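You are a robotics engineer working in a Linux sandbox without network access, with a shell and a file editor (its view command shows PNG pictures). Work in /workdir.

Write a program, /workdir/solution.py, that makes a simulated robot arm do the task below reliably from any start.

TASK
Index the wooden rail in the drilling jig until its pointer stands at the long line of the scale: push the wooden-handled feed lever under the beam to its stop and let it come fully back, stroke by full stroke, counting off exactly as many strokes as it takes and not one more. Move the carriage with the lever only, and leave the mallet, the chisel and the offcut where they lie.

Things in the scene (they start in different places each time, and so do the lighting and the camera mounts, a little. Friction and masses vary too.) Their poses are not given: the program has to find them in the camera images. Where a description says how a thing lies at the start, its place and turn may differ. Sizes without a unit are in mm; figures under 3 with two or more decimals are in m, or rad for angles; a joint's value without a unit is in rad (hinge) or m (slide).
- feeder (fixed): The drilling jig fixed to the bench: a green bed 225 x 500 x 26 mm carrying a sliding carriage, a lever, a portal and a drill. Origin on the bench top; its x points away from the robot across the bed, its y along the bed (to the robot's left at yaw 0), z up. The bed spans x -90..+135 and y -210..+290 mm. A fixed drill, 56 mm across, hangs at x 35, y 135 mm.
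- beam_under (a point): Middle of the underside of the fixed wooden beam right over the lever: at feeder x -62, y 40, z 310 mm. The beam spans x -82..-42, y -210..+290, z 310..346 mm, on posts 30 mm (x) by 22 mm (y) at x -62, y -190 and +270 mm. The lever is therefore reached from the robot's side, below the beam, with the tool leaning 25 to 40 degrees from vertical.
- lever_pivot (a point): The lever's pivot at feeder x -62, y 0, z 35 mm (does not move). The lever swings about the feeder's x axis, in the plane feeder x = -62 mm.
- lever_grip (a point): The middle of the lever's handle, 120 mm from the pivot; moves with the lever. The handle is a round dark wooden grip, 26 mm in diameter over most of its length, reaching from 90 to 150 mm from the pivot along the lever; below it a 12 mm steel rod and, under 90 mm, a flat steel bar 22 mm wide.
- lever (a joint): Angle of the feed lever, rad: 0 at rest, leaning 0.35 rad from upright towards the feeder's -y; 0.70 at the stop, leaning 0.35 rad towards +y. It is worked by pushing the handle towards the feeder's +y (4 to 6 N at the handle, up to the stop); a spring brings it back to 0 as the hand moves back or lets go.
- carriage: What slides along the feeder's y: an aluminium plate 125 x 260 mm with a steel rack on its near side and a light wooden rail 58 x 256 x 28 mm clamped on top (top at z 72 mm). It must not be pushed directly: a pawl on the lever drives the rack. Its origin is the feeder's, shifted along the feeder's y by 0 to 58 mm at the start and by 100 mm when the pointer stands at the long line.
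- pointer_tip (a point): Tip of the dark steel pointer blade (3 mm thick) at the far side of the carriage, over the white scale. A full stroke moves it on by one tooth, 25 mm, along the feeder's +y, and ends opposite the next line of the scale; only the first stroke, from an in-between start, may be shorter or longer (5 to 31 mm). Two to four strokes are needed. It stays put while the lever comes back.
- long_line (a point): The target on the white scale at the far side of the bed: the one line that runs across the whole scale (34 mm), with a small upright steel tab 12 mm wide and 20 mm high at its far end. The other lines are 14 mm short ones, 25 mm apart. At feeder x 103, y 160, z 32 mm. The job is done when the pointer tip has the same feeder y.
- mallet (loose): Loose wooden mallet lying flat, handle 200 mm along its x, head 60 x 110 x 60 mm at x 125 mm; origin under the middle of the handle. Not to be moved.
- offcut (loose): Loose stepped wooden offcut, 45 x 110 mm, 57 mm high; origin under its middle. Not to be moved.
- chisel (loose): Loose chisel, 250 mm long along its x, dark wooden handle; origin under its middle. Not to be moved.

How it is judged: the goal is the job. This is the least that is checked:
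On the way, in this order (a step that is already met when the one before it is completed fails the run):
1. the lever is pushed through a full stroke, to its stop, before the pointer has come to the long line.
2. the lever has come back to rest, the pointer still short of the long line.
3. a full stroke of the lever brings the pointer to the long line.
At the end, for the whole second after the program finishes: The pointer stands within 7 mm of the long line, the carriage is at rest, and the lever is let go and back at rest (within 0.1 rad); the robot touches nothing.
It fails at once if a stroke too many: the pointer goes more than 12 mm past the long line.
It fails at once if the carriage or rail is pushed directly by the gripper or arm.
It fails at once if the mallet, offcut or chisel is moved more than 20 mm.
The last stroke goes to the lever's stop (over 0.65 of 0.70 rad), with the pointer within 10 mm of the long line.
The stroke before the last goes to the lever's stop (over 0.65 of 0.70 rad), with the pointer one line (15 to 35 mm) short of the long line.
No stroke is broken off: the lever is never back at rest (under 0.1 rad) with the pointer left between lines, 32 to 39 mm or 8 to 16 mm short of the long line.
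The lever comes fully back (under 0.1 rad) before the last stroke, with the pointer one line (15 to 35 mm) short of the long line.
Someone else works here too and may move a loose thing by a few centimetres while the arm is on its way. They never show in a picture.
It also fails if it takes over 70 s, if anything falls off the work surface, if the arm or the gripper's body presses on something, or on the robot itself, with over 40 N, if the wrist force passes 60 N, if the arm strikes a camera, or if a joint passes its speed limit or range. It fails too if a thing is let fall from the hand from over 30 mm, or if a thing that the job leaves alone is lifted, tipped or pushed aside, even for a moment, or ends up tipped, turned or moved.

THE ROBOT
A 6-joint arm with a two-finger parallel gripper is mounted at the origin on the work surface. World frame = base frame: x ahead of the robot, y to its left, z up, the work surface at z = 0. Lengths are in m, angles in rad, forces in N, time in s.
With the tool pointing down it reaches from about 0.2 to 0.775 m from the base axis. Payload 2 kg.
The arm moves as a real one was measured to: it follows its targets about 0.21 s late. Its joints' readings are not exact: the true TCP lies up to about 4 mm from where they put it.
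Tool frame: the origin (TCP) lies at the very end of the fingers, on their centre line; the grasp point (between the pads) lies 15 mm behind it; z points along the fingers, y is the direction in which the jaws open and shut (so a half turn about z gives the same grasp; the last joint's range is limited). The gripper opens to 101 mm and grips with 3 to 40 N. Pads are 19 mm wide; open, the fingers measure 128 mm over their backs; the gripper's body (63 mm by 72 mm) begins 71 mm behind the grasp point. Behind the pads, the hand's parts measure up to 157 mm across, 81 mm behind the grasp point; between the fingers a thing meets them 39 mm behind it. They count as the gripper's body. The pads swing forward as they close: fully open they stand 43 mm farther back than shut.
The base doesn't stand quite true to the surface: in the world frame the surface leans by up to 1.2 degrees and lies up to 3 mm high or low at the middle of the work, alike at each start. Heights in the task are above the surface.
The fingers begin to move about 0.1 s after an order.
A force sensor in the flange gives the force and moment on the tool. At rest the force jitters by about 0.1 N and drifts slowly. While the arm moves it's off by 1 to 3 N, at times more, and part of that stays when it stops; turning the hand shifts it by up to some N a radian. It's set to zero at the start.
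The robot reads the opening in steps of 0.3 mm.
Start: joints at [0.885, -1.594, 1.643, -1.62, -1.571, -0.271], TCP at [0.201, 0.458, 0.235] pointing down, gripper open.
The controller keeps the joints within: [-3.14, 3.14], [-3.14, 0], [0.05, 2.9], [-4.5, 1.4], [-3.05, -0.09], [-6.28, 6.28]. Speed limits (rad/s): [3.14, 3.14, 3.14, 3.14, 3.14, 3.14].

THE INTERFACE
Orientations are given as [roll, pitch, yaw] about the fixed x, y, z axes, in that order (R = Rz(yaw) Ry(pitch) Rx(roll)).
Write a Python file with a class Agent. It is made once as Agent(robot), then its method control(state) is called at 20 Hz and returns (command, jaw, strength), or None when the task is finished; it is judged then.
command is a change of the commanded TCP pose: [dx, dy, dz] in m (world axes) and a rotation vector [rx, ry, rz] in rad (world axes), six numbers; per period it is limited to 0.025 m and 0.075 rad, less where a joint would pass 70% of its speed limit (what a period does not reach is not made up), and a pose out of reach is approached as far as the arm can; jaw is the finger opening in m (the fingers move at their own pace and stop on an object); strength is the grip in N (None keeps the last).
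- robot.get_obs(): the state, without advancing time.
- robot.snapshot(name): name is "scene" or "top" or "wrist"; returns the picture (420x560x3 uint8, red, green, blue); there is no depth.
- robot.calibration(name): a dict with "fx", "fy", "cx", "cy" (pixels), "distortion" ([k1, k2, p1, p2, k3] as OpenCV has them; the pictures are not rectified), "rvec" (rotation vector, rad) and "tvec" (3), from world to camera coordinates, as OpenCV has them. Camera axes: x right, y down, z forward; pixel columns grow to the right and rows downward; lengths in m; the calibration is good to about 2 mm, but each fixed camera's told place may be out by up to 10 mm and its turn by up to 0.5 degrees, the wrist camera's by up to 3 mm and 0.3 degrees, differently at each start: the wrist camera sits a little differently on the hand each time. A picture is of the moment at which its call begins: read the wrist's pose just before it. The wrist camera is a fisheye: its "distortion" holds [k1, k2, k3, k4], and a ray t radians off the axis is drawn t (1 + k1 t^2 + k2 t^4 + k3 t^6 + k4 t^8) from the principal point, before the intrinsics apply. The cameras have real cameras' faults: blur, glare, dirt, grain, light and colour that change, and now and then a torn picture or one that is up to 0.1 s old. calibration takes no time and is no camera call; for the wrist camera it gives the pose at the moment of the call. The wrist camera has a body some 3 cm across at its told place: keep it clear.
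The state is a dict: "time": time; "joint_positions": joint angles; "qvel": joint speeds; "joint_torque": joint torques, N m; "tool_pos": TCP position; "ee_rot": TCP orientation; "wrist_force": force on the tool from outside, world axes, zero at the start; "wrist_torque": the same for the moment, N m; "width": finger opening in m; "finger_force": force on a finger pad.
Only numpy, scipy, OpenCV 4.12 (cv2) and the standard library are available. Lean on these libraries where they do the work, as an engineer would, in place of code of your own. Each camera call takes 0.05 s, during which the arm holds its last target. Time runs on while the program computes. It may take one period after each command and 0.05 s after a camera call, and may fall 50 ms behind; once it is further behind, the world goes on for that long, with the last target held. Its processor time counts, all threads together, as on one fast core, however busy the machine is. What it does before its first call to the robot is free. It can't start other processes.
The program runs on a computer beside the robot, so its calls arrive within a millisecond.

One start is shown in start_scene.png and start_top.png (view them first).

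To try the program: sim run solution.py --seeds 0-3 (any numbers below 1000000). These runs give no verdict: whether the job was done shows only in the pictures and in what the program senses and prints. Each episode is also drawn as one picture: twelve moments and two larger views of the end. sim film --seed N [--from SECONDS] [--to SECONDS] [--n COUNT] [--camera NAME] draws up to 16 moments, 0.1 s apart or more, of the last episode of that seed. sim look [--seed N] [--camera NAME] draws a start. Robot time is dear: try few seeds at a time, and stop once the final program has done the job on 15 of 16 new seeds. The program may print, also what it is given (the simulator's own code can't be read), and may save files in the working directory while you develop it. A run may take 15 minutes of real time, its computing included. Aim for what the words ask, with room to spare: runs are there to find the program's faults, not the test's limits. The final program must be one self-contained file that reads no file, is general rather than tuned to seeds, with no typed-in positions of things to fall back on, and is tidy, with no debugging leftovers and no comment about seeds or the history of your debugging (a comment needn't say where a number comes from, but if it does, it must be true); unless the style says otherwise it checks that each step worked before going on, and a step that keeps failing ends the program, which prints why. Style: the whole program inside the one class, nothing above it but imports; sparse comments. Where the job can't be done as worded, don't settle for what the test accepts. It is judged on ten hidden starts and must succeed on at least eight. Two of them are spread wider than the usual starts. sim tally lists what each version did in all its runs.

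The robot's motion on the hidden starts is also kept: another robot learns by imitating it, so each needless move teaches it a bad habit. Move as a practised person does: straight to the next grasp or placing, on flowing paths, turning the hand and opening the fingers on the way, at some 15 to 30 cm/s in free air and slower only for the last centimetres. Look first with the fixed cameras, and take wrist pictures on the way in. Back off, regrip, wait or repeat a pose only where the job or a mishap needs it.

View /workdir/start_scene.png

View /workdir/start_top.png

```bash
cd /workdir; ls -la; sim --help; nproc; python3 -c "import cv2,scipy,numpy;print(cv2.__version__,scipy.__version__,numpy.__version__)"; python3 -c "import matplotlib"
```

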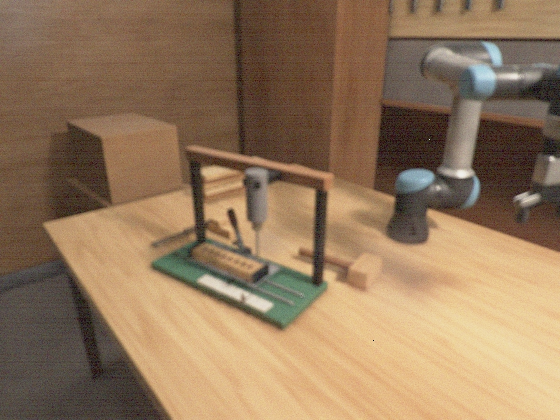

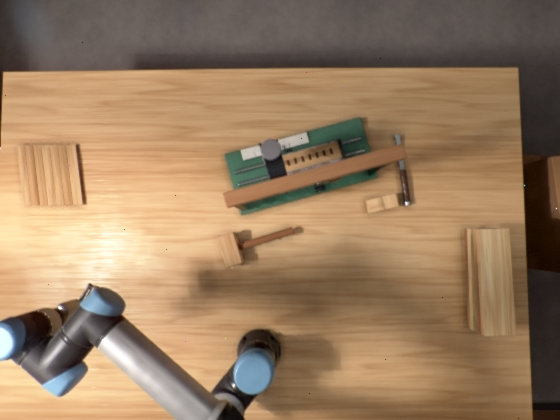

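```text
total 704
drwxr-xr-x  3 agent agent   4096 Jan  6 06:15 .
drwxr-xr-x 23 root  root    4096 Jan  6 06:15 ..
drwxr-xr-x  2 agent agent   4096 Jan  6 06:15 pics
-rw-r--r--  1 agent agent 443575 Jan  1  1970 start_scene.png
-rw-r--r--  1 agent agent 261809 Jan  1  1970 start_top.png
usage: sim [-h] {run,look,film,tally} ...

positional arguments:
  {run,look,film,tally}

options:
  -h, --help            show this help message and exit
4
4.12.0 1.16.1 2.3.5
Traceback (most recent call last):
  File "<string>", line 1, in <module>
    import matplotlib
ModuleNotFoundError: No module named 'matplotlib'
```

```bash
cd /workdir; for c in run look film tally; do sim $c --help; done; ls pics; python3 -c "
import cv2
for n,(x0,y0,x1,y1) in dict(scene=(130,130,370,340),top=(200,90,440,280)).items():
    i=cv2.imread(f'start_{n}.png')[y0:y1,x0:x1];cv2.imwrite(f'z_{n}.png',cv2.resize(i,None,fx=5,fy=5,interpolation=cv2.INTER_CUBIC))"
```

View /workdir/z_scene.png

View /workdir/z_top.png

```text
usage: sim run [-h] [--seeds SEEDS] [--film] program

positional arguments:
  program

options:
  -h, --help     show this help message and exit
  --seeds SEEDS
  --film
usage: sim look [-h] [--seed SEED] [--camera CAMERA]

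options:
  -h, --help       show this help message and exit
  --seed SEED
  --camera CAMERA
usage: sim film [-h] [--seed SEED] [--from START] [--to STOP] [--n N]
                [--camera CAMERA]

options:
  -h, --help       show this help message and exit
  --seed SEED
  --from START
  --to STOP
  --n N
  --camera CAMERA
usage: sim tally [-h] [program]

positional arguments:
  program

options:
  -h, --help  show this help message and exit
```

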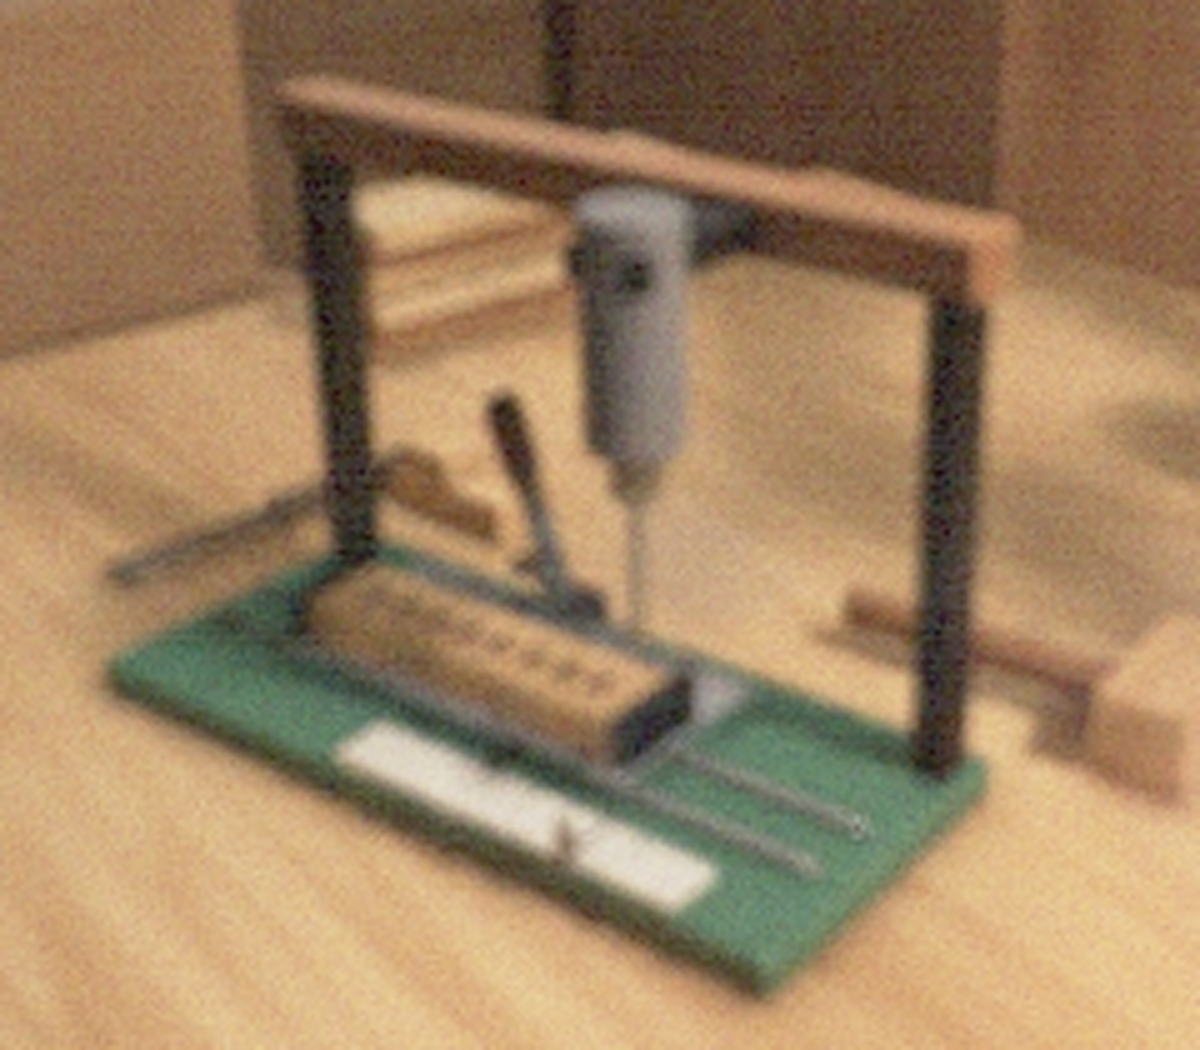

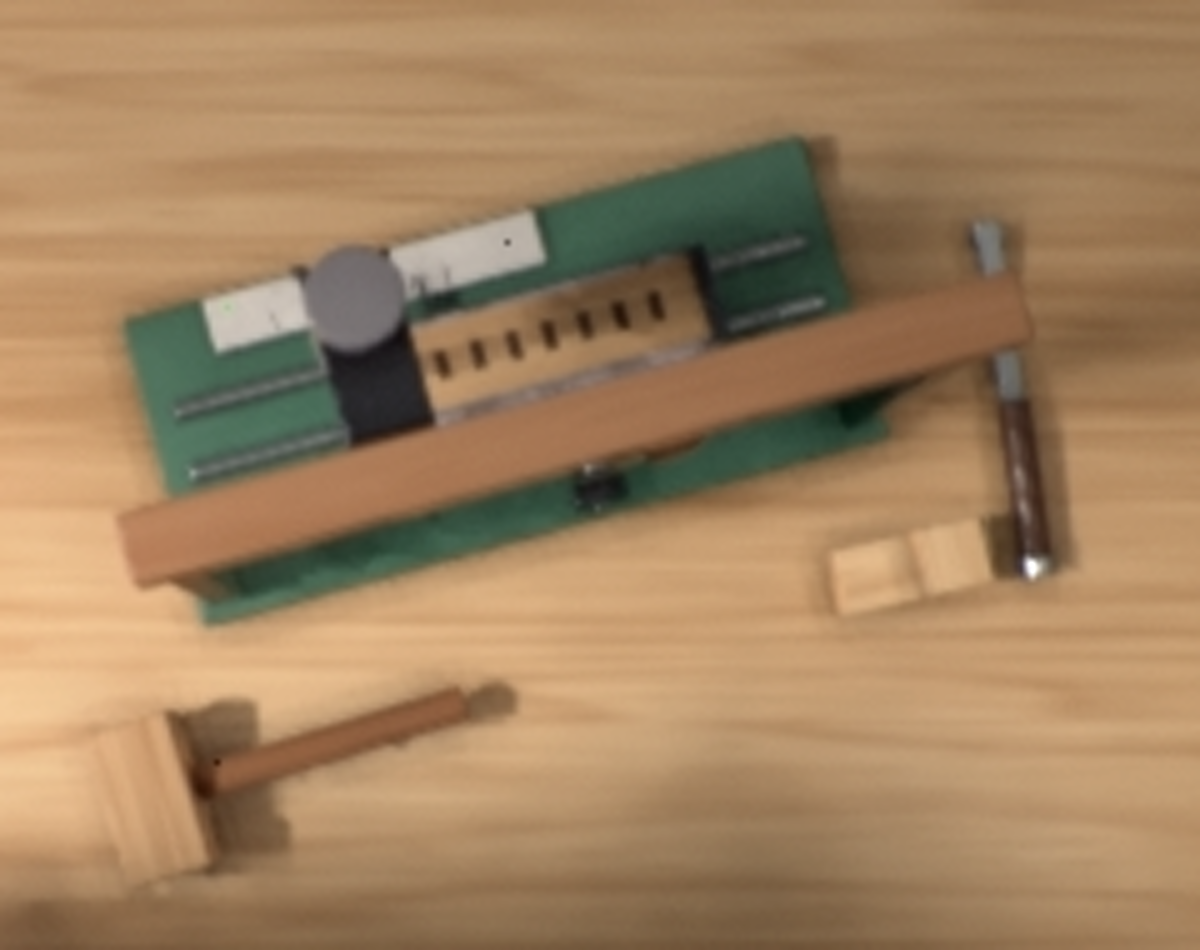

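```bash
cd /workdir; mkdir -p data; cat > probe.py <<'E'
import numpy as np, pickle, time
class Agent:
    def __init__(s, robot): s.r=robot
    def control(s, st):
        d={'st':st}
        for n in ('top','scene','wrist'):
            d[n]=[s.r.snapshot(n) for _ in range(4 if n!='wrist' else 1)]; d[n+'_c']=s.r.calibration(n)
        f='data/p%d.pkl'%int(time.time()*1000)
        pickle.dump(d,open(f,'wb')); print(f)
        print(st); print({n:d[n+'_c'] for n in ('top','scene','wrist')})
        return None
E
time sim run probe.py --seeds 0-1; ls data pics
```

```text
seed 0: ran (1.75 s)
  peaks (forces smoothed over 0.04 s; joint_speed as a share of its limit): {'wrist_N': 0.03, 'joint_speed': 0.0}
  printed:
    data/p1799216171557.pkl
    {'time': 0.0, 'joint_positions': array([ 0.8847  , -1.5939  ,  1.643412, -1.6203  , -1.5708  , -0.27132 ]), 'qvel': array([ 0.00152033, -0.00072866, -0.00208931, -0.00212268, -0.00255153,
           -0.00033275]), 'joint_torque': array([ 3.59596849e-01, -2.17122592e+01, -2.24791032e+01, -2.39945726e+00,
            7.40539008e-03,  8.37377350e-03]), 'tool_pos': array([0.20148833, 0.4575934 , 0.23498797]), 'ee_rot': array([3.14159135e+00, 9.00661524e-06, 1.15602000e+00]), 'wrist_force': array([0., 0., 0.]), 'wrist_torque': array([-3.41937220e-05, -4.81116592e-04,  2.91032430e-04]), 'finger_force': 0.0, 'width': 0.100878}
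    {'top': {'fx': 379.715, 'fy': 379.2775, 'cx': 279.8675, 'cy': 208.49375, 'distortion': array([-0.05389,  0.05909, -0.00084,  0.00067, -0.01916]), 'rvec': array([ 2.17516495, -2.15784673,  0.10302623]), 'tvec': array([-0.10561695,  0.51629871,  1.29698188])}, 'scene': {'fx': 405.74333333333334, 'fy': 405.88916666666665, 'cx': 281.18, 'cy': 209.58166666666665, 'distortion': array([ 8.700e-03, -5.664e-02, -3.500e-04,  8.000e-05,  3.764e-02]), 'rvec': array([ 0.81318294,  2.21348122, -1.43305617]), 'tvec': array([0.43965244, 0.07288414, 1.46312131])}, 'wrist': {'fx': 157.03333333333333, 'fy': 157.03333333333333, 'cx': 280.67833333333334, 'cy': 212.7375, 'distortion': array([ 0.07226, -0.02821,  0.00291, -0.0004 ]), 'rvec': array([-2.65310354,  0.55830415,  0.12447907]), 'tvec': array([0.00581808, 0.36833537, 0.62239895])}}
seed 1: ran (1.75 s)
  peaks (forces smoothed over 0.04 s; joint_speed as a share of its limit): {'wrist_N': 0.03, 'joint_speed': 0.0}
  printed:
    data/p1799216171188.pkl
    {'time': 0.0, 'joint_positions': array([ 0.8847  , -1.5939  ,  1.6434  , -1.6203  , -1.5708  , -0.271296]), 'qvel': array([-0.00051938,  0.00070919, -0.00165428, -0.00101785,  0.00312434,
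            0.00224089]), 'joint_torque': array([ 3.64122597e-01, -2.17396263e+01, -2.24687739e+01, -2.39635790e+00,
            3.04675928e-02,  1.94606175e-02]), 'tool_pos': array([0.20149101, 0.45759667, 0.23499387]), 'ee_rot': array([ 3.14158813e+00, -2.55450898e-06,  1.15599600e+00]), 'wrist_force': array([0., 0., 0.]), 'wrist_torque': array([0.00557641, 0.0037174 , 0.00210125]), 'finger_force': 0.0, 'width': 0.100878}
    {'top': {'fx': 379.715, 'fy': 379.2775, 'cx': 279.8675, 'cy': 208.49375, 'distortion': array([-0.05389,  0.05909, -0.00084,  0.00067, -0.01916]), 'rvec': array([ 2.19211515, -2.15918788,  0.13270851]), 'tvec': array([-0.11699174,  0.51244682,  1.27222323])}, 'scene': {'fx': 405.74333333333334, 'fy': 405.88916666666665, 'cx': 281.18, 'cy': 209.58166666666665, 'distortion': array([ 8.700e-03, -5.664e-02, -3.500e-04,  8.000e-05,  3.764e-02]), 'rvec': array([ 0.81245078,  2.25368081, -1.45786452]), 'tvec': array([0.47673117, 0.04228246, 1.45051529])}, 'wrist': {'fx': 157.03333333333333, 'fy': 157.03333333333333, 'cx': 280.67833333333334, 'cy': 212.7375, 'distortion': array([ 0.07226, -0.02821,  0.00291, -0.0004 ]), 'rvec': array([-2.65310354,  0.55830415,  0.12447907]), 'tvec': array([0.0058197 , 0.36833602, 0.6223971 ])}}
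2 run
data:
p1799216171188.pkl
p1799216171557.pkl

pics:

real	0m11.685s
user	0m0.045s
sys	0m0.013s
```

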